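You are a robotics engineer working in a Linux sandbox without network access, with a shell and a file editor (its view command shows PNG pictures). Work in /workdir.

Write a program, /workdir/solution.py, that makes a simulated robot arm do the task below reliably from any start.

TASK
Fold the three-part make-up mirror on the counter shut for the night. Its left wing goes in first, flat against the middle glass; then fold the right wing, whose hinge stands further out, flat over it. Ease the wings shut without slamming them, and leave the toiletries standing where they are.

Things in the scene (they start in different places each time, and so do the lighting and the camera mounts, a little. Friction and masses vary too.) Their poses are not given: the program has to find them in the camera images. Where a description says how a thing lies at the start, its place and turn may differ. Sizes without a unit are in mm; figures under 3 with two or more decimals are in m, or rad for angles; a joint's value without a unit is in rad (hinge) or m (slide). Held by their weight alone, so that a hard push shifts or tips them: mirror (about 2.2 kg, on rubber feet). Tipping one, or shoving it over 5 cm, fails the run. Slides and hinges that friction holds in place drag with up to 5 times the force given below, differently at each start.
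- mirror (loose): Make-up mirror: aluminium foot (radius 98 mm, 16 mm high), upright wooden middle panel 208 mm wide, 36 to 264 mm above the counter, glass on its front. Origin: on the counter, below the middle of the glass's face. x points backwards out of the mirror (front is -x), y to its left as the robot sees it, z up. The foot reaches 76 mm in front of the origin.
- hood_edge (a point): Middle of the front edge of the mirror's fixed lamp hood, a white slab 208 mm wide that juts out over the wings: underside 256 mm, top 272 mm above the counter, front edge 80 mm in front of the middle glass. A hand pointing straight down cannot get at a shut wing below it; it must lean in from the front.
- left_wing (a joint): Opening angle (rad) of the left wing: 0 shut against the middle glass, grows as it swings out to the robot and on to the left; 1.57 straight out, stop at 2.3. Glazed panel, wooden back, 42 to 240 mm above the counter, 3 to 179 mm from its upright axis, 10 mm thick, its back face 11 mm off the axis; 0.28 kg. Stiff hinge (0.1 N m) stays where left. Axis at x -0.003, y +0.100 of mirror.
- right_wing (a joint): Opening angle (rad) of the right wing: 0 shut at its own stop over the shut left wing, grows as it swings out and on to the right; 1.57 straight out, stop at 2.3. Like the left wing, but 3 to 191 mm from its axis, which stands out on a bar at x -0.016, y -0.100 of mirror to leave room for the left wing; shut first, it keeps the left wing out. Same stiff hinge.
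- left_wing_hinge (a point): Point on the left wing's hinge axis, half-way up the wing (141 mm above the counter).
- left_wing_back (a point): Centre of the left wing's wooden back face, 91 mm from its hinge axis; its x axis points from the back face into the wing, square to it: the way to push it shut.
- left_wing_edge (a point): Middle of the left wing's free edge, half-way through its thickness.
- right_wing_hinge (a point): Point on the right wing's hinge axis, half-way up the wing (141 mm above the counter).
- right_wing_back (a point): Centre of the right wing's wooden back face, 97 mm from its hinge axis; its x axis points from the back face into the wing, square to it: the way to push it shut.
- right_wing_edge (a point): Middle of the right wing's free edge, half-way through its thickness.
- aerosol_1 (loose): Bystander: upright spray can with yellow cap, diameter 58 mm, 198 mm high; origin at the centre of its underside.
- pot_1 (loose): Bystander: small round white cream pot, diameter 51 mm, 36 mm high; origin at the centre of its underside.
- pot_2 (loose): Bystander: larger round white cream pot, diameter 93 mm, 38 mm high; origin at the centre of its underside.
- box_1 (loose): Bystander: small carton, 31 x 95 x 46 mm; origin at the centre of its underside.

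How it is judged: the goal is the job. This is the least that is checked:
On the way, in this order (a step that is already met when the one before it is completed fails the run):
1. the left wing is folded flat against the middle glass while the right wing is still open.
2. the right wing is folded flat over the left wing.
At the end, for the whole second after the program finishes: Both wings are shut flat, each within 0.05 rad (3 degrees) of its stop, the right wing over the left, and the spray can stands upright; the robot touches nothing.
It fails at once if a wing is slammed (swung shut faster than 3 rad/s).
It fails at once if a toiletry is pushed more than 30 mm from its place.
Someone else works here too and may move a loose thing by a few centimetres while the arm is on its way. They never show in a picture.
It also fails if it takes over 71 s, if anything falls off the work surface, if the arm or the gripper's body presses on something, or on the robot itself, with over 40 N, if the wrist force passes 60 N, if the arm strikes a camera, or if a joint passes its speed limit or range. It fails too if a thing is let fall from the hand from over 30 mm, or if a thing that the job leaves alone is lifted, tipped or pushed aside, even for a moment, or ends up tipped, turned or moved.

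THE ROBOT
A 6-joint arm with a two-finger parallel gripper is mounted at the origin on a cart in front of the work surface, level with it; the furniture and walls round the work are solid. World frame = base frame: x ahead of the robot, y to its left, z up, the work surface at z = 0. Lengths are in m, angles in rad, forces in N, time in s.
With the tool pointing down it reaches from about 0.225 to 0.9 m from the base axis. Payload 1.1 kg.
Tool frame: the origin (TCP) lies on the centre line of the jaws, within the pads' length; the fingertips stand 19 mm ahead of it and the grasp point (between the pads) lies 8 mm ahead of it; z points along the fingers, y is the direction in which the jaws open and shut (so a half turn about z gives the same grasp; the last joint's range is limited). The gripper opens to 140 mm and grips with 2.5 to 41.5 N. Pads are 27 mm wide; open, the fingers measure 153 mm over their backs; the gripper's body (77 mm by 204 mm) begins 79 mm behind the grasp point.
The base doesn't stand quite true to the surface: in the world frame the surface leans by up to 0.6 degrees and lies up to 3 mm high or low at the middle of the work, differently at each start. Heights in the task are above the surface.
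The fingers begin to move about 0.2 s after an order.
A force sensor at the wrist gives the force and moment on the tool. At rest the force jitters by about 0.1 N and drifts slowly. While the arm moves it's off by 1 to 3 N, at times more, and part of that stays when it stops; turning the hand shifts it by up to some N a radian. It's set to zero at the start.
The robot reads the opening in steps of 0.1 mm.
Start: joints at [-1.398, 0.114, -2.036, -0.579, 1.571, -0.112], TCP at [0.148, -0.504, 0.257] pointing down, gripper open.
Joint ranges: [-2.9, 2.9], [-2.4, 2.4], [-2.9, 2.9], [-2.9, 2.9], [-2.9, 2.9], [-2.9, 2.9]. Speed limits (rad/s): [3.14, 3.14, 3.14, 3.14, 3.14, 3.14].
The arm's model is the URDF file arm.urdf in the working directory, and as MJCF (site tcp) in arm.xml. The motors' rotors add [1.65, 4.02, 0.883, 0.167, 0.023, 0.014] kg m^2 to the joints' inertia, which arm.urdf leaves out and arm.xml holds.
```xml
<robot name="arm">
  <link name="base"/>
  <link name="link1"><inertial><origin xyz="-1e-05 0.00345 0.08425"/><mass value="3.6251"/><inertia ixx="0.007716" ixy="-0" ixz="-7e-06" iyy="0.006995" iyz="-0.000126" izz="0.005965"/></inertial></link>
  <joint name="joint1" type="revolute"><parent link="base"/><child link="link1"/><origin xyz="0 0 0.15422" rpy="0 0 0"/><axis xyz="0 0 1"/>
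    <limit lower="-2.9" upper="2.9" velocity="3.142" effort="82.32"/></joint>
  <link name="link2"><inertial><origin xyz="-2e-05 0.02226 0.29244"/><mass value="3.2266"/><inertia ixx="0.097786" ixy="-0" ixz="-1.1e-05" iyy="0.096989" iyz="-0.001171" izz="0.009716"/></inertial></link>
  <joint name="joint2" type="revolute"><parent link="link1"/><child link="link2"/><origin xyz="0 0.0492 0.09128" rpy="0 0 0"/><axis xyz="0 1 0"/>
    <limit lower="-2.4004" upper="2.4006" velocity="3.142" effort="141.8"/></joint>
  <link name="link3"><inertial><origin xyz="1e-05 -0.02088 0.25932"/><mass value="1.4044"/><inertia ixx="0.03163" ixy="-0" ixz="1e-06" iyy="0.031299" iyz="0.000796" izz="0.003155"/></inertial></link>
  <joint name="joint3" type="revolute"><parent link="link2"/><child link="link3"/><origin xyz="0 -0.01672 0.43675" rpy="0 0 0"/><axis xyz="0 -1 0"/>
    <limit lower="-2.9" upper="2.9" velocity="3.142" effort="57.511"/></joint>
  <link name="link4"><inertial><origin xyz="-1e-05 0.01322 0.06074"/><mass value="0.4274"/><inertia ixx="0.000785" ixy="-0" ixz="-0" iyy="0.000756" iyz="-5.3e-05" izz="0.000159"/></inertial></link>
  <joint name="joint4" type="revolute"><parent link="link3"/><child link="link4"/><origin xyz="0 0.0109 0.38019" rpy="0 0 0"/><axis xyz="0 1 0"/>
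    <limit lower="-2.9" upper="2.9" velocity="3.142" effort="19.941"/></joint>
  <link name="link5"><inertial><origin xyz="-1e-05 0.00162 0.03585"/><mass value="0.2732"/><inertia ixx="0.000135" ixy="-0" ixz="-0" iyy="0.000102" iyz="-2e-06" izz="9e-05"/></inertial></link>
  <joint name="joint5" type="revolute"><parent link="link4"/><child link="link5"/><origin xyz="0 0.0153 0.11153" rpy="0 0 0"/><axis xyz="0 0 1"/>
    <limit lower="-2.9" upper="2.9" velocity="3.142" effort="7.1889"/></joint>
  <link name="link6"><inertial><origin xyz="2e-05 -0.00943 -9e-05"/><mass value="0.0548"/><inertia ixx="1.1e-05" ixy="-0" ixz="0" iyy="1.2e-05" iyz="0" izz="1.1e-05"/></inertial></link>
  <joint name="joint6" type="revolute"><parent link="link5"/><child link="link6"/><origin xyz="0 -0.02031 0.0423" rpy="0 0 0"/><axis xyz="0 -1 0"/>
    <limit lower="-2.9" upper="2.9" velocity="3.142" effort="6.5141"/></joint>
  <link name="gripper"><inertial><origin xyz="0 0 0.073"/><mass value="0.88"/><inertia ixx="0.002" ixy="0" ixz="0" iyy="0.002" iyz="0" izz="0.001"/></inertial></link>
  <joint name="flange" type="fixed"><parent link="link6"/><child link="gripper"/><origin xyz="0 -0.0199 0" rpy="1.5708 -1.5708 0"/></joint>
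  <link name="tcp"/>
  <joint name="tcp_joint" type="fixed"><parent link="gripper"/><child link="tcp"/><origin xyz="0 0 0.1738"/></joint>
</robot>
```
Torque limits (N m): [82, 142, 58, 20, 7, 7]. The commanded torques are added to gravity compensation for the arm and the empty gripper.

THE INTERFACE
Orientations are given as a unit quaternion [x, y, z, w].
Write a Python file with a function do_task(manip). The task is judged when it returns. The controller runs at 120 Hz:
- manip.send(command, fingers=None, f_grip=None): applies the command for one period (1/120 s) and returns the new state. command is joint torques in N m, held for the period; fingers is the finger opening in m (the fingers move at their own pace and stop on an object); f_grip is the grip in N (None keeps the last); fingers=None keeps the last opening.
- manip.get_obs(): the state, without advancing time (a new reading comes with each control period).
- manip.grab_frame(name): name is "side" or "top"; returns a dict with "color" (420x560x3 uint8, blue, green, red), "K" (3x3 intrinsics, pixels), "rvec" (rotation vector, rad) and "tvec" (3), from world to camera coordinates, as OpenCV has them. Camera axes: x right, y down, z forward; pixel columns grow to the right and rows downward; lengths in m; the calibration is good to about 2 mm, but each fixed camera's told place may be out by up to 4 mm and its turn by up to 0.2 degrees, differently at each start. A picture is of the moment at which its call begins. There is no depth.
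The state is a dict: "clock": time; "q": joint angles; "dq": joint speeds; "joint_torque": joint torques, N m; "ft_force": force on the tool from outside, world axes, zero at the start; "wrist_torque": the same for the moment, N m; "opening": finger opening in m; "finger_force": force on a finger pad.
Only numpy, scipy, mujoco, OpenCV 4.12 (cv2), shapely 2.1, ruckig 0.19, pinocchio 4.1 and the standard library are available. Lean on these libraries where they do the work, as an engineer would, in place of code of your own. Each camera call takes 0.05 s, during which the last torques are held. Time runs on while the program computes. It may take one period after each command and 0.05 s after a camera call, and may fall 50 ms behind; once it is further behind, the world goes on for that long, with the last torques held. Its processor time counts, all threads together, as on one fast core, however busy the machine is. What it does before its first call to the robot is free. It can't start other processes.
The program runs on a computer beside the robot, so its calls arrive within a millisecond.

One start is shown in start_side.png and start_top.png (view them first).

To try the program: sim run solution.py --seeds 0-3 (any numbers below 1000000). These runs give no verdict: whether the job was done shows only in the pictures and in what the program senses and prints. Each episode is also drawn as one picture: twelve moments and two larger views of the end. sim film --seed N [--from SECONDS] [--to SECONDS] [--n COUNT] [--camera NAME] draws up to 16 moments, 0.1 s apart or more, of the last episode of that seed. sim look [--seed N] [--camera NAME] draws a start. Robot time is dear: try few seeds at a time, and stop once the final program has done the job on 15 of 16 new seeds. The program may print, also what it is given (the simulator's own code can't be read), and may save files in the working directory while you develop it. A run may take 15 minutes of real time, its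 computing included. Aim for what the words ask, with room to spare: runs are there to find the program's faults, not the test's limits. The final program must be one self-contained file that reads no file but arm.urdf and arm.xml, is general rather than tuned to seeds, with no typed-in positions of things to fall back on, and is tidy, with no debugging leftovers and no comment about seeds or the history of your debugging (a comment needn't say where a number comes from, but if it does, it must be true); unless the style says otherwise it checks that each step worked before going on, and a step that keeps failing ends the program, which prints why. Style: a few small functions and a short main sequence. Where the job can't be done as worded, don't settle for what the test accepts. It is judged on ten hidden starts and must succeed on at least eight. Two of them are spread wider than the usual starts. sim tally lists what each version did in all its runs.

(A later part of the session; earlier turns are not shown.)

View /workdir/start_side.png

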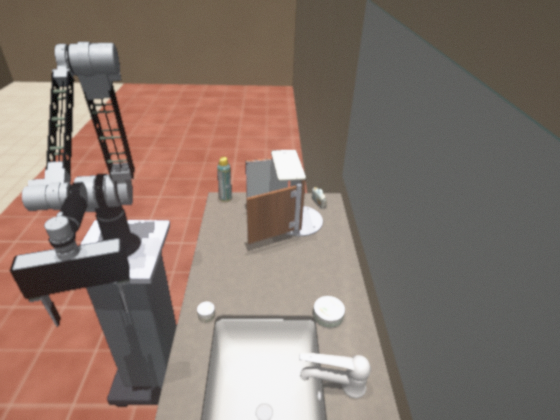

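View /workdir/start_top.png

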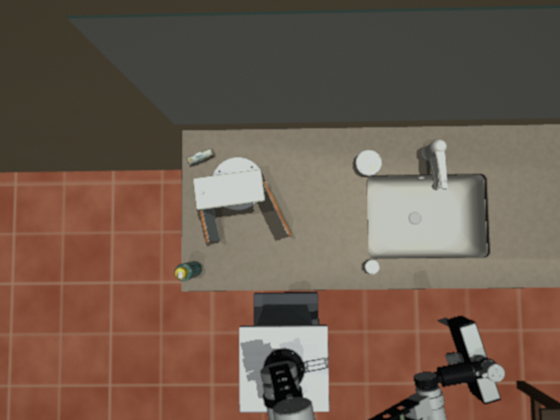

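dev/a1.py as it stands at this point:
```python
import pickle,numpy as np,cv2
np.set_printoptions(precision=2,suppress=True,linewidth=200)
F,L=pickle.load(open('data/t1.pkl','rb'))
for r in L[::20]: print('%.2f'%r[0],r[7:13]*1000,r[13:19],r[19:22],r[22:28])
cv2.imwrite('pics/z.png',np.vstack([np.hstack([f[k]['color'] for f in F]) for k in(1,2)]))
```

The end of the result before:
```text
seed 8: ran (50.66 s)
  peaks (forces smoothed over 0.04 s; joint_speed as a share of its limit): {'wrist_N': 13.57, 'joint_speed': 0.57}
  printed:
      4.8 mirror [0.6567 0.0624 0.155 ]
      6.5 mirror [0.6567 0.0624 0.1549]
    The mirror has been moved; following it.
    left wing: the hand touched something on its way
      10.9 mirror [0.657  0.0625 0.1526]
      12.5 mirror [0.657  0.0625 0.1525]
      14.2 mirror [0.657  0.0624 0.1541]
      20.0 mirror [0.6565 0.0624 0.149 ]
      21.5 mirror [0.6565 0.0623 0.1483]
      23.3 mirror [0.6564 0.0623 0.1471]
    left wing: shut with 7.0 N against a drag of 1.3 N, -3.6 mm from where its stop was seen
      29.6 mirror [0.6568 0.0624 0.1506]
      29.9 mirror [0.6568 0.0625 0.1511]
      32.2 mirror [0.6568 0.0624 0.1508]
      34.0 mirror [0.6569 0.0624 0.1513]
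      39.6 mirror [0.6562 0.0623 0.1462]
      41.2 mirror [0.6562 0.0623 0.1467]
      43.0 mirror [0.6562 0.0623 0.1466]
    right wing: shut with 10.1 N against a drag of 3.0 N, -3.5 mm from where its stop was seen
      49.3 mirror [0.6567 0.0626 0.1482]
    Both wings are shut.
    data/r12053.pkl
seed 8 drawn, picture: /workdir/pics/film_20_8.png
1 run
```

```bash
cd /workdir; sim run solution.py --seeds 100-107
```

```text
seed 100: ran (45.33 s)
  peaks (forces smoothed over 0.04 s; joint_speed as a share of its limit): {'wrist_N': 9.75, 'joint_speed': 0.58}
  printed:
    left wing: shut with 6.9 N against a drag of 1.0 N, -4.5 mm from where its stop was seen
    right wing: shut with 6.0 N against a drag of 0.5 N, -4.2 mm from where its stop was seen
    Both wings are shut.
seed 101: ran (45.06 s)
  peaks (forces smoothed over 0.04 s; joint_speed as a share of its limit): {'wrist_N': 12.37, 'joint_speed': 0.54}
  printed:
    left wing: shut with 9.3 N against a drag of 3.2 N, -5.0 mm from where its stop was seen
    right wing: shut with 8.1 N against a drag of 1.6 N, -4.5 mm from where its stop was seen
    Both wings are shut.
seed 102: ran (43.88 s)
  peaks (forces smoothed over 0.04 s; joint_speed as a share of its limit): {'wrist_N': 11.65, 'joint_speed': 0.5}
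  printed:
    left wing: shut with 9.1 N against a drag of 3.1 N, -0.1 mm from where its stop was seen
    right wing: shut with 8.4 N against a drag of 1.8 N, +0.4 mm from where its stop was seen
    Both wings are shut.
seed 103: ran (45.31 s)
  peaks (forces smoothed over 0.04 s; joint_speed as a share of its limit): {'wrist_N': 13.51, 'joint_speed': 0.55}
  printed:
    left wing: shut with 8.1 N against a drag of 2.8 N, -7.0 mm from where its stop was seen
    right wing: shut with 10.2 N against a drag of 3.5 N, -6.3 mm from where its stop was seen
    Both wings are shut.
seed 104: ran (44.53 s)
  peaks (forces smoothed over 0.04 s; joint_speed as a share of its limit): {'wrist_N': 8.62, 'joint_speed': 0.51}
  printed:
    left wing: shut with 6.6 N against a drag of 1.8 N, -7.2 mm from where its stop was seen
    right wing: shut with 5.8 N against a drag of 1.3 N, -6.4 mm from where its stop was seen
    Both wings are shut.
seed 105: ran (43.07 s)
  peaks (forces smoothed over 0.04 s; joint_speed as a share of its limit): {'wrist_N': 12.73, 'joint_speed': 0.52}
  printed:
    left wing: shut with 9.9 N against a drag of 5.1 N, -1.1 mm from where its stop was seen
    right wing: shut with 8.2 N against a drag of 1.8 N, -0.4 mm from where its stop was seen
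    Both wings are shut.
seed 106: ran (45.72 s)
  peaks (forces smoothed over 0.04 s; joint_speed as a share of its limit): {'wrist_N': 13.18, 'joint_speed': 0.58}
  printed:
    left wing: shut with 7.2 N against a drag of 2.7 N, -5.3 mm from where its stop was seen
    right wing: shut with 9.6 N against a drag of 2.9 N, -5.7 mm from where its stop was seen
    Both wings are shut.
seed 107: ran (43.8 s)
  peaks (forces smoothed over 0.04 s; joint_speed as a share of its limit): {'wrist_N': 10.55, 'joint_speed': 0.54}
  printed:
    left wing: shut with 7.3 N against a drag of 1.8 N, -3.6 mm from where its stop was seen
    right wing: shut with 7.6 N against a drag of 1.4 N, -3.0 mm from where its stop was seen
    Both wings are shut.
seed 100 drawn, picture: /workdir/pics/film_28_100.png
seed 101 drawn, picture: /workdir/pics/film_28_101.png
seed 102 drawn, picture: /workdir/pics/film_28_102.png
seed 103 drawn, picture: /workdir/pics/film_28_103.png
seed 104 drawn, picture: /workdir/pics/film_28_104.png
seed 105 drawn, picture: /workdir/pics/film_28_105.png
seed 106 drawn, picture: /workdir/pics/film_28_106.png
seed 107 drawn, picture: /workdir/pics/film_28_107.png
8 run
```

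```bash
cd /workdir; sim run solution.py --seeds 108-115 | grep -v drawn; python - <<'E'
import cv2,numpy as np,glob
T=[]
for s in range(100,116):
    im=cv2.imread(glob.glob(f'pics/film_*_{s}.png')[0])
    a=cv2.resize(im[70:200,90:210],(240,260),interpolation=cv2.INTER_CUBIC)
    t=np.hstack([a,im[815:1075,780:1020]]);cv2.putText(t,str(s),(5,20),0,.7,(0,255,255),2);T.append(t)
cv2.imwrite('pics/z.png',np.vstack([np.hstack(T[i:i+4]) for i in range(0,16,4)]))
E
```

View /workdir/pics/z.png

```text
seed 108: ran (43.61 s)
  peaks (forces smoothed over 0.04 s; joint_speed as a share of its limit): {'wrist_N': 12.15, 'joint_speed': 0.57}
  printed:
    left wing: shut with 6.3 N against a drag of 1.2 N, -1.4 mm from where its stop was seen
    right wing: shut with 8.5 N against a drag of 2.7 N, -1.1 mm from where its stop was seen
    Both wings are shut.
seed 109: ran (43.93 s)
  peaks (forces smoothed over 0.04 s; joint_speed as a share of its limit): {'wrist_N': 10.62, 'joint_speed': 0.56}
  printed:
    left wing: shut with 8.6 N against a drag of 3.4 N, -4.1 mm from where its stop was seen
    right wing: shut with 7.0 N against a drag of 2.1 N, -4.1 mm from where its stop was seen
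    Both wings are shut.
seed 110: ran (45.35 s)
  peaks (forces smoothed over 0.04 s; joint_speed as a share of its limit): {'wrist_N': 11.45, 'joint_speed': 0.55}
  printed:
    left wing: shut with 7.0 N against a drag of 1.8 N, -6.2 mm from where its stop was seen
    right wing: shut with 8.4 N against a drag of 2.5 N, -5.9 mm from where its stop was seen
    Both wings are shut.
seed 111: ran (53.91 s)
  peaks (forces smoothed over 0.04 s; joint_speed as a share of its limit): {'wrist_N': 3.61, 'joint_speed': 0.57}
  printed:
    The mirror has been moved; following it.
    left wing: the mirror has been moved
    The mirror has been moved; following it.
    left wing: the mirror has been moved
    The mirror has been moved; following it.
    left wing: the mirror has been moved
    The mirror has been moved; following it.
    left wing: the mirror has been moved
    The mirror has been moved; following it.
    left wing: the mirror has been moved
    The mirror has been moved; following it.
    left wing: the mirror has been moved
    Giving up on the left wing: the mirror has been moved
seed 112: ran (43.34 s)
  peaks (forces smoothed over 0.04 s; joint_speed as a share of its limit): {'wrist_N': 11.6, 'joint_speed': 0.58}
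  printed:
    left wing: shut with 8.3 N against a drag of 3.6 N, -4.2 mm from where its stop was seen
    right wing: shut with 8.7 N against a drag of 1.8 N, -3.4 mm from where its stop was seen
    Both wings are shut.
seed 113: ran (45.01 s)
  peaks (forces smoothed over 0.04 s; joint_speed as a share of its limit): {'wrist_N': 13.02, 'joint_speed': 0.54}
  printed:
    left wing: shut with 10.1 N against a drag of 4.1 N, -1.0 mm from where its stop was seen
    right wing: shut with 8.1 N against a drag of 1.3 N, -0.1 mm from where its stop was seen
    Both wings are shut.
seed 114: ran (45.79 s)
  peaks (forces smoothed over 0.04 s; joint_speed as a share of its limit): {'wrist_N': 11.64, 'joint_speed': 0.58}
  printed:
    left wing: shut with 6.7 N against a drag of 1.3 N, -5.3 mm from where its stop was seen
    right wing: shut with 8.7 N against a drag of 2.4 N, -5.3 mm from where its stop was seen
    Both wings are shut.
seed 115: ran (43.27 s)
  peaks (forces smoothed over 0.04 s; joint_speed as a share of its limit): {'wrist_N': 12.44, 'joint_speed': 0.54}
  printed:
    left wing: shut with 10.0 N against a drag of 4.1 N, -3.2 mm from where its stop was seen
    right wing: shut with 7.9 N against a drag of 1.5 N, -2.5 mm from where its stop was seen
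    Both wings are shut.
8 run
```

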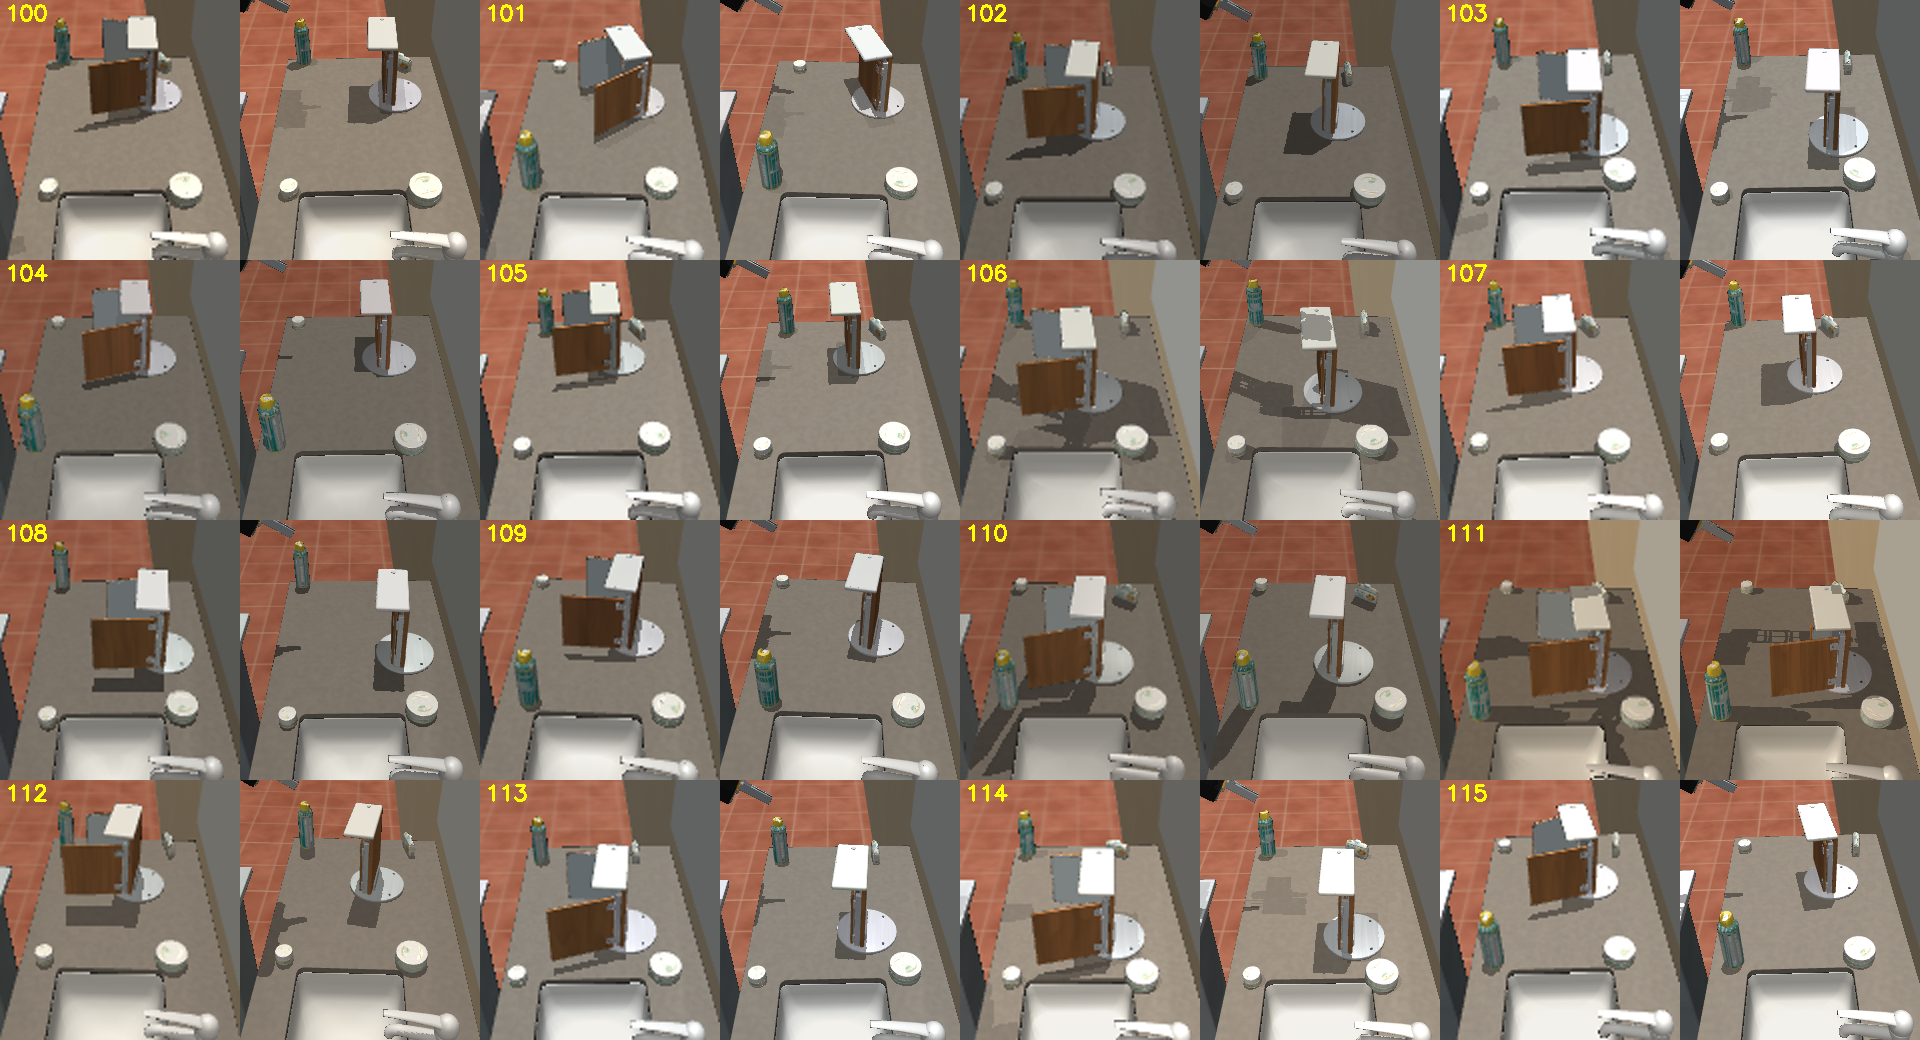

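```bash
cd /workdir; sim film --seed 111 --from 12.5 --to 21 --n 8 --camera top; sim tally; cat solution.py
```

```text
picture: /workdir/pics/part_0_111.png
version 1, dev/grab.py: 12 runs, on seeds 0-11; peak wrist force 0 N, highest fall 0 mm, largest shift of a thing to be left alone 0 mm
version 2, dev/t1.py: 1 runs, on seeds 2; peak wrist force 1 N, highest fall 0 mm, largest shift of a thing to be left alone 0 mm
version 3, dev/dbg.py: 2 runs, on seeds 0-1; peak wrist force 10 N, highest fall 0 mm, largest shift of a thing to be left alone 0 mm
version 4, dev/dbg.py: 4 runs, on seeds 0,6-7,10; peak wrist force 14 N, highest fall 0 mm, largest shift of a thing to be left alone 0 mm
version 5, dev/inj.py: 1 runs, on seeds 8; peak wrist force 14 N, highest fall 0 mm, largest shift of a thing to be left alone 0 mm
version 6, solution.py as it stands: 16 runs, on seeds 100-115; peak wrist force 14 N, highest fall 0 mm, largest shift of a thing to be left alone 0 mm
"""Fold a three-part make-up mirror shut: left wing first, then the right wing over it.

The cameras give the mirror's pose and the wings' angles. Each wing is pushed with the shut
fingertips in two strokes: a high, steep one that keeps the whole hand above the toiletries,
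then a low, flat one that reaches in under the hood and feels for the wing's stop.
"""
from collections import deque, namedtuple

import cv2
import mujoco
import numpy as np
from scipy.interpolate import CubicSpline
from scipy.ndimage import map_coordinates
from scipy.optimize import minimize
from scipy.spatial.transform import Rotation, Slerp

# How the hand meets a wing. reach: distance from the hinge. The rest is given for the wing at
# each of `angles`. height: of the TCP; pitch: how steeply the fingers point down; swing: how far
# round from the mirror's front, towards the wing's own side, the hand comes in.
# The low strokes slide down the wing, so that the fingers' friction presses the mirror onto
# the counter and does not drag it about.
Posture = namedtuple("Posture", "reach angles height pitch swing")
# side: +1 left, -1 right; hinge: x, y in the mirror's frame; high, low: the strokes' postures.
Wing = namedtuple("Wing", "name side hinge length high low")
LEFT = Wing("left", 1, (-0.003, 0.100), 0.179,
            high=Posture(0.150, (0.7, 1.57, 2.3), (0.228,) * 3, (0.75, 0.55, 0.45), (0.1, 0.1, 0.65)),
            low=Posture(0.095, (-0.2, 0.25, 0.7), (0.130, 0.153, 0.180), (0.38, 0.38, 0.55), (0.2,) * 3))
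RIGHT = Wing("right", -1, (-0.016, -0.100), 0.191,
             high=Posture(0.160, (0.7, 1.57, 2.3), (0.228,) * 3, (0.65, 0.55, 0.45), (0.1, 0.1, 0.65)),
             low=Posture(0.120, (-0.2, 0.25, 0.7), (0.138, 0.165, 0.195), (0.42, 0.42, 0.60), (0.0,) * 3))

WING_TOP, WING_BACK = 0.240, 0.011
HOOD_TOP, HOOD_FRONT, HOOD_HALF = 0.272, -0.080, np.array([0.048, 0.104])
# Points on the edges of the shut fingers, in the tool frame, from the tips backwards.
FINGERS = np.array([[x, y, z] for z in np.arange(0.019, -0.06, -0.002)
                    for x in (-0.0135, 0.0135) for y in (-0.007, 0.007)])

HANDOVER = 0.45      # wing angle at which the high stroke ends
TUCKED = 0.60        # below this wing angle the low stroke can take over
RIGHT_CLEAR = 1.3    # the right wing must be this far open to let the left one and the hand by
STANDOFF = 0.025     # gap between fingertips and wing before a stroke
HOVER_HEIGHT = 0.33  # the fingertips are well above wings and hood
MAX_SKEW = 0.95      # turn of the hand out of the arm's plane that the wrist allows
BUMP_FORCE = 6.0     # ends a move that should touch nothing
JAM_FORCE = 11.0     # ends a push
STOP_FORCE = 3.0     # rise over the hinge's drag that marks the stop
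STOP_TOLERANCE = 0.012  # how far from the seen stop the felt one may lie
MOVED = 0.008        # shift of the mirror that calls for a new approach
MAX_LOOKS = 7        # per wing; three if all goes well
LAST_START = 60.0    # no stroke is begun later than this

DT = 1 / 120
KP = np.array([1500, 2500, 1200, 300, 55, 20.0])
KD = np.array([90, 150, 60, 12, 1.8, 0.7])
KI = 4 * KP
JOINT_SPEED = 1.8
TORQUE_LIMIT = np.array([82, 142, 58, 20, 7, 7.0])
# The wrist is turned over, so that it rides above the leaning hand and not below it.
Q_TURNING = np.array([-1.3, -0.1, -1.6, 1.2, 0.0, 0.0])
Q_STANDBY = np.array([0.0, -0.3, -1.92, 2.1, -1.571, 0.0])

VIEW_CORNER, VIEW_CELL, VIEW_SHAPE = np.array([0.15, -0.45]), 0.004, (180, 250)


class StepFailed(Exception):
    """A step did not work; it may be tried again."""


# ---------------------------------------------------------------- vision

def turn(yaw):
    return np.array([[np.cos(yaw), -np.sin(yaw)], [np.sin(yaw), np.cos(yaw)]])


def to_world(mirror, points):
    """Points (x, y) of the mirror's frame in the world; mirror is (x, y, yaw)."""
    return mirror[:2] + points @ turn(mirror[2]).T


def wing_axes(wing, angle):
    """Unit vectors along the wing and out of its back, in the mirror's frame."""
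    s, c = np.sin(angle), np.cos(angle)
    return np.array([-s, -wing.side * c]), np.array([-c, wing.side * s])


def plan_view(frame, height):
    """The picture as a map of the level plane at this height: rows along x, columns along y."""
    rot = cv2.Rodrigues(frame["rvec"])[0]
    cells = np.array([[0, VIEW_CELL, VIEW_CORNER[0]], [VIEW_CELL, 0, VIEW_CORNER[1]], [0, 0, 1]])
    plane = np.column_stack([rot[:, 0], rot[:, 1], rot[:, 2] * height + frame["tvec"]])
    return cv2.warpPerspective(frame["color"].astype(np.float32), frame["K"] @ plane @ cells,
                               VIEW_SHAPE[::-1], flags=cv2.INTER_LINEAR | cv2.WARP_INVERSE_MAP,
                               borderMode=cv2.BORDER_REPLICATE)


def sample(view, points):
    return map_coordinates(view, ((points - VIEW_CORNER) / VIEW_CELL).T, order=1, mode="nearest")


def white_edges(frame):
    """Direction (x, y) towards white at the hood's height; near unit length on a clear edge."""
    white = cv2.GaussianBlur(plan_view(frame, HOOD_TOP).min(axis=2), (0, 0), 0.8)
    slope = np.array(np.gradient(white))
    return slope / np.sqrt((slope ** 2).sum(axis=0) + 12.0 ** 2)


def hood_outline():
    """Points round the hood, about its centre, and their inward normals."""
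    points, normals = [], []
    for normal in np.array([[1.0, 0], [-1, 0], [0, 1], [0, -1]]):
        along = np.abs(normal[::-1])
        half = along @ HOOD_HALF - 0.004
        for s in np.arange(-half, half + 1e-6, 0.004):
            points.append(s * along - normal * HOOD_HALF)
            normals.append(normal)
    return np.array(points), np.array(normals)


def find_mirror(frames):
    """Pose (x, y, yaw) of the mirror, by fitting the hood's outline in both pictures."""
    edges = np.mean([white_edges(frame) for frame in frames], axis=0)
    points, normals = hood_outline()
    pad = int(np.linalg.norm(HOOD_HALF) / VIEW_CELL) + 1
    rows, cols = np.array(VIEW_SHAPE) - 2 * pad

    def best_place(yaw):
        cells = pad + np.round(points[::3] @ turn(yaw).T / VIEW_CELL).astype(int)
        inward = (normals[::3] @ turn(yaw).T).astype(np.float32)
        votes = sum(nx * edges[0, i:i + rows, j:j + cols] + ny * edges[1, i:i + rows, j:j + cols]
                    for (i, j), (nx, ny) in zip(cells, inward))
        cell = np.array(np.unravel_index(votes.argmax(), votes.shape)) + pad
        return votes.max(), *(VIEW_CORNER + cell * VIEW_CELL), yaw

    def misfit(hood):
        seen = np.array([sample(e, to_world(hood, points)) for e in edges]).T
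        return -np.mean(np.sum(seen * (normals @ turn(hood[2]).T), axis=1))

    guess = np.array(max(best_place(yaw) for yaw in np.arange(-0.9, 0.91, 0.06))[1:])
    simplex = guess + np.vstack([np.zeros(3), np.diag([0.003, 0.003, 0.03])])
    fit = minimize(misfit, guess, method="Nelder-Mead",
                   options={"initial_simplex": simplex, "xatol": 3e-4, "fatol": 1e-3})
    if -fit.fun < 0.3:
        raise StepFailed("the mirror's hood cannot be made out")
    return np.append(to_world(fit.x, np.array([-HOOD_FRONT - HOOD_HALF[0], 0])), fit.x[2])


def find_wing(top, mirror, wing):
    """Angle of the wing from its wooden top edge, or None if it is not out from under the hood."""
    view = plan_view(top, WING_TOP)
    wood = view[..., 2] - view[..., 0]
    reaches = np.linspace(0.35, 0.97, 24)[:, None] * wing.length

    def ridge(angle):
        along, out = wing_axes(wing, angle)
        line = wing.hinge + reaches * along + (WING_BACK - 0.004) * out
        inner, on, outer = (sample(wood, to_world(mirror, line + d * out)) for d in (-0.012, 0, 0.012))
        return np.mean(np.maximum(on - np.maximum(inner, outer), 0))

    strength, angle = max((ridge(a), a) for a in np.arange(0.35, 2.36, 0.02))
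    return angle if strength > 10 else None


# ---------------------------------------------------------------- arm

class Arm:
    """Joint servo, kinematics and force-guarded moves. A pose is (TCP position, Rotation)."""

    def __init__(self, manip):
        self.model = mujoco.MjModel.from_xml_path("arm.xml")
        self.model.opt.gravity[:] = 0
        self.model.opt.disableflags |= mujoco.mjtDisableBit.mjDSBL_CONSTRAINT
        self.data = mujoco.MjData(self.model)
        self.manip = manip
        self.obs = manip.get_obs()
        self.target = self.obs["q"].copy()
        self.integral = np.zeros(6)
        self.readings = deque([self.obs["ft_force"]], maxlen=5)

    def step(self, q, dq=0.0, ddq=0.0):
        self.data.qpos[:], self.data.qvel[:], self.data.qacc[:] = q, dq, ddq
        mujoco.mj_inverse(self.model, self.data)
        error = q - self.obs["q"]
        self.integral += KI * error * DT
        torque = self.data.qfrc_inverse + KP * error + KD * (dq - self.obs["dq"]) + self.integral
        self.obs = self.manip.send(np.clip(torque, -TORQUE_LIMIT, TORQUE_LIMIT), 0.0, 20.0)
        self.target = q
        self.readings.append(self.obs["ft_force"])

    def hold(self, seconds):
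        for _ in range(round(seconds / DT)):
            self.step(self.target)

    def force(self):
        return np.mean(self.readings, axis=0)

    def pose(self, q):
        self.data.qpos[:] = q
        mujoco.mj_kinematics(self.model, self.data)
        return self.data.site_xpos[0].copy(), Rotation.from_matrix(self.data.site_xmat[0].reshape(3, 3))

    def solve(self, pose, q):
        """Joint angles near q that give the pose."""
        jacobian = np.zeros((6, 6))
        for _ in range(30):
            position, rotation = self.pose(q)
            error = np.append(pose[0] - position, (pose[1] * rotation.inv()).as_rotvec())
            if np.abs(error).max() < 1e-5 and np.all(np.abs(q) < self.model.jnt_range[:, 1] - 0.05):
                return q
            mujoco.mj_comPos(self.model, self.data)
            mujoco.mj_jacSite(self.model, self.data, jacobian[:3], jacobian[3:], 0)
            q = q + np.clip(np.linalg.lstsq(jacobian, error, rcond=1e-3)[0], -0.3, 0.3)
        raise StepFailed(f"the arm cannot reach {np.round(pose[0], 3)}")

    def move_joints(self, waypoints, seconds, until=lambda: False):
        """Move smoothly through the joint waypoints; True if `until` ended the move."""
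        knots = np.vstack([self.target, waypoints])
        path = CubicSpline(np.linspace(0, 1, len(knots)), knots)
        peak_rate = 1.875 * np.abs(path(np.linspace(0, 1, 50), 1)).max()
        seconds = max(seconds, peak_rate / JOINT_SPEED)
        t = np.linspace(0, 1, round(seconds / DT) + 1)[1:, None]
        s = 10 * t ** 3 - 15 * t ** 4 + 6 * t ** 5
        ds = 30 * t ** 2 * (1 - t) ** 2 / seconds
        dds = 60 * t * (1 - t) * (1 - 2 * t) / seconds ** 2
        q, slope, bend = (path(s[:, 0], order) for order in range(3))
        for setpoint in zip(q, slope * ds, slope * dds + bend * ds ** 2):
            self.step(*setpoint)
            if until():
                return True
        return False

    def move_along(self, poses, seconds, until=lambda: False):
        joints = [self.target]
        for pose in poses:
            joints.append(self.solve(pose, joints[-1]))
        return self.move_joints(joints[1:], seconds, until)

    def line_to(self, pose):
        position, rotation = self.pose(self.target)
        steps = np.linspace(0, 1, 9)[1:]
        turns = Slerp([0, 1], Rotation.concatenate([rotation, pose[1]]))(steps)
        return [(position + s * (pose[0] - position), r) for s, r in zip(steps, turns)]

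    def move_clear(self, pose, seconds):
        """A straight move on which nothing should be touched."""
        tare = self.force()
        if self.move_along(self.line_to(pose), seconds,
                           lambda: np.linalg.norm(self.force() - tare) > BUMP_FORCE):
            raise StepFailed("the hand touched something on its way")

    def withdraw(self):
        """Draw the fingers back and up, out from under the hood, and go to the standby pose."""
        position, rotation = self.pose(self.target)
        if position[2] < HOOD_TOP:
            clear = position + rotation.apply([0, 0, -0.12]) + [0, 0, 0.05]
            self.move_along(self.line_to((clear, rotation)), 1.0)
            self.move_along(self.line_to((clear + [0, 0, 0.08], rotation)), 0.6)
        self.move_joints(Q_STANDBY, 0.6)

    def look(self):
        """Top and side pictures, taken at rest."""
        frames = []
        for name in ("top", "side"):
            self.hold(0.08)
            frames.append(self.manip.grab_frame(name))
        return frames


# ---------------------------------------------------------------- task

def push_pose(mirror, wing, posture, angle):
    """Pose in which the fingers just touch the wing's back when the wing is at this angle."""
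    along, out = (turn(mirror[2]) @ axis for axis in wing_axes(wing, angle))
    spot = to_world(mirror, np.array(wing.hinge)) + posture.reach * along + WING_BACK * out
    height, pitch, swing = (np.interp(angle, posture.angles, values)
                            for values in (posture.height, posture.pitch, posture.swing))
    bearing = np.arctan2(spot[1], spot[0])
    heading = np.clip(mirror[2] - wing.side * swing, bearing - MAX_SKEW, bearing + MAX_SKEW)
    hand = Rotation.from_euler("ZY", [heading, np.pi / 2 + pitch])
    fingers = hand.apply(FINGERS)[:, :2]
    tip = fingers[:4].mean(axis=0) @ along
    facing = fingers[fingers @ along - tip < wing.length - posture.reach]
    return np.append(spot - tip * along - (facing @ out).min() * out, height), hand


def hover_pose(pose):
    """Above this pose and a little back, so that the way down misses the hood."""
    back = pose[0] - pose[1].apply([0, 0, 0.06])
    return np.append(back[:2], HOVER_HEIGHT), pose[1]


def arc(mirror, wing, posture, start, end):
    """Poses that close the standoff gap and go on to turn the wing from `start` to `end`."""
    angles = np.linspace(start + STANDOFF / posture.reach, end, 17)[1:]
    return [push_pose(mirror, wing, posture, a) for a in angles]


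def has_moved(mirror, seen):
    corners = np.array([[0, 0.1], [0, -0.1], [-0.18, 0.1], [-0.18, -0.1]])
    return np.linalg.norm(to_world(mirror, corners) - to_world(seen, corners), axis=1).max() > MOVED


def approach(arm, mirror, wing, posture, angle):
    """Bring the fingertips down behind the wing; returns the mirror's pose as last seen."""
    behind = angle + STANDOFF / posture.reach
    arm.move_clear(hover_pose(push_pose(mirror, wing, posture, behind)), 1.3)
    seen = find_mirror(arm.look())
    start = push_pose(seen, wing, posture, behind)
    if has_moved(mirror, seen):
        print("The mirror has been moved; following it.")
        arm.move_clear(hover_pose(start), 0.7)
    arm.move_clear(start, 1.5)
    if has_moved(seen, find_mirror(arm.look())):
        raise StepFailed("the mirror has been moved")
    return seen


def swing_in(arm, mirror, wing, angle):
    """High stroke: turn the open wing in as far as the hood's edge."""
    mirror = approach(arm, mirror, wing, wing.high, angle)
    tare = arm.force()
    if arm.move_along(arc(mirror, wing, wing.high, angle, HANDOVER), 1.0 + 1.7 * (angle - HANDOVER),
                      lambda: np.linalg.norm(arm.force() - tare) > JAM_FORCE):
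        raise StepFailed("the wing does not turn freely")


def press_shut(arm, mirror, wing):
    """Low stroke: push the wing in under the hood and creep on until its stop is felt."""
    mirror = approach(arm, mirror, wing, wing.low, HANDOVER)
    out = np.append(turn(mirror[2]) @ wing_axes(wing, 0.0)[1], 0)
    tare, pushes = arm.force(), []

    def push_exceeds(limit):
        pushes.append((arm.force() - tare) @ out)
        return pushes[-1] > limit

    margin = STOP_TOLERANCE / wing.low.reach
    if arm.move_along(arc(mirror, wing, wing.low, HANDOVER, margin), 1.8, lambda: push_exceeds(JAM_FORCE)):
        raise StepFailed("the wing is blocked short of its stop")
    drag = np.median(pushes[-90:-30])
    beyond = push_pose(mirror, wing, wing.low, -margin)
    if not arm.move_along(arm.line_to(beyond), 3.0, lambda: push_exceeds(drag + STOP_FORCE)):
        raise StepFailed("the wing's stop was not felt")
    arm.hold(0.3)
    if not push_exceeds(drag + STOP_FORCE / 2):
        raise StepFailed("the wing gave way again, so that was not its stop")
    miss = (arm.pose(arm.obs["q"])[0] - push_pose(mirror, wing, wing.low, 0.0)[0]) @ out
    print(f"{wing.name} wing: shut with {pushes[-1]:.1f} N against a drag of {drag:.1f} N, "
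          f"{1000 * miss:+.1f} mm from where its stop was seen")


def survey(arm, wing):
    """The mirror's pose and this wing's angle, which is None when the hood hides the wing."""
    frames = arm.look()
    mirror = find_mirror(frames)
    if wing is LEFT and (find_wing(frames[0], mirror, RIGHT) or 0) < RIGHT_CLEAR:
        raise StepFailed("the right wing is not seen to be open")
    return mirror, find_wing(frames[0], mirror, wing)


def fold(arm, wing):
    """Shut one wing, looking afresh before every stroke; True once it is felt and seen shut."""
    was_seen, felt_shut, why = False, False, "it stays out"
    for _ in range(MAX_LOOKS):
        try:
            mirror, angle = survey(arm, wing)
            if angle is None and felt_shut:
                return True
            if arm.obs["clock"] > LAST_START:
                why = "no time is left"
                break
            was_seen, felt_shut = was_seen or angle is not None, False
            if not was_seen:
                raise StepFailed("it cannot be made out")
            if angle is not None and angle > TUCKED:
                swing_in(arm, mirror, wing, angle)
            else:
                press_shut(arm, mirror, wing)
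                felt_shut = True
        except StepFailed as failure:
            why = failure
            print(f"{wing.name} wing: {why}")
        arm.withdraw()
    print(f"Giving up on the {wing.name} wing: {why}")
    return False


def do_task(manip):
    arm = Arm(manip)
    arm.move_joints([Q_TURNING, Q_STANDBY], 3.0)
    if fold(arm, LEFT) and fold(arm, RIGHT):
        print("Both wings are shut.")
```

View /workdir/pics/part_0_111.png

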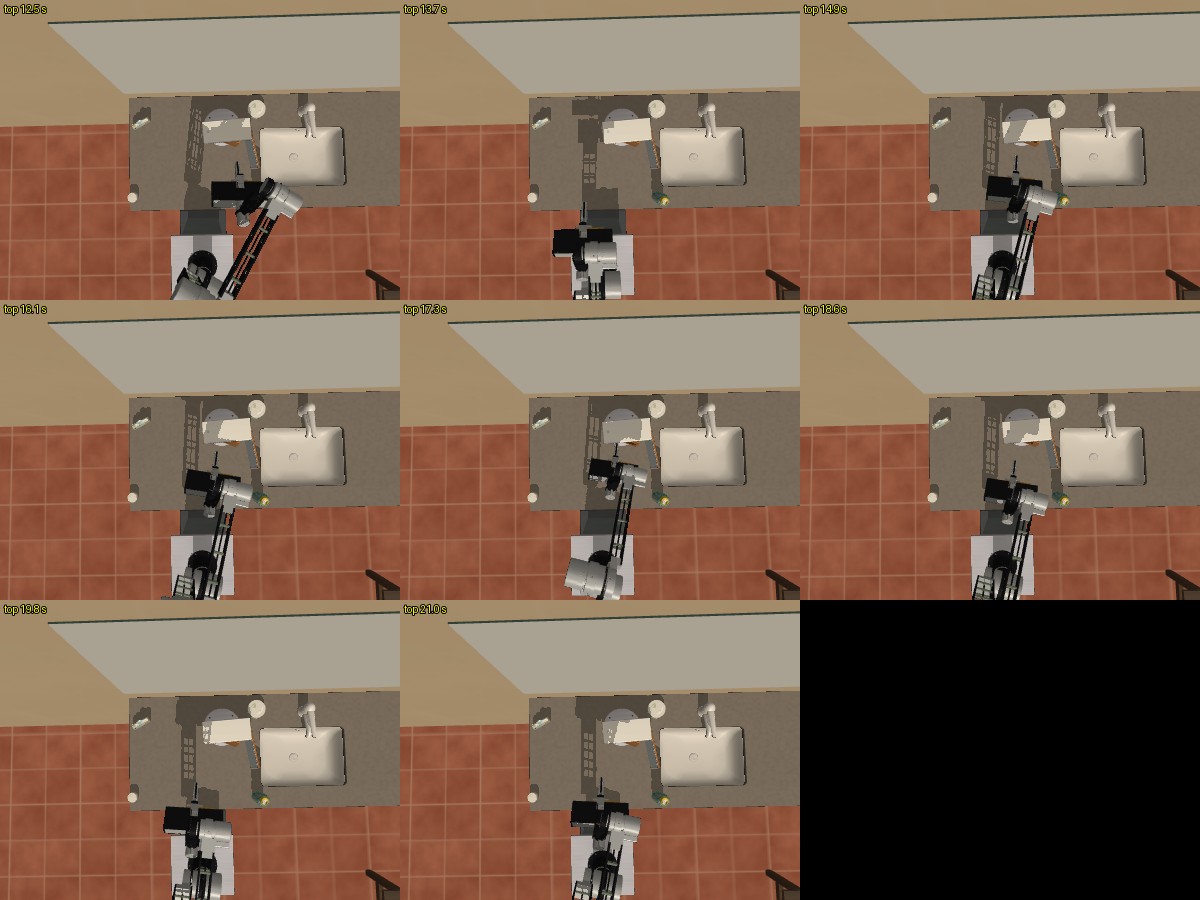

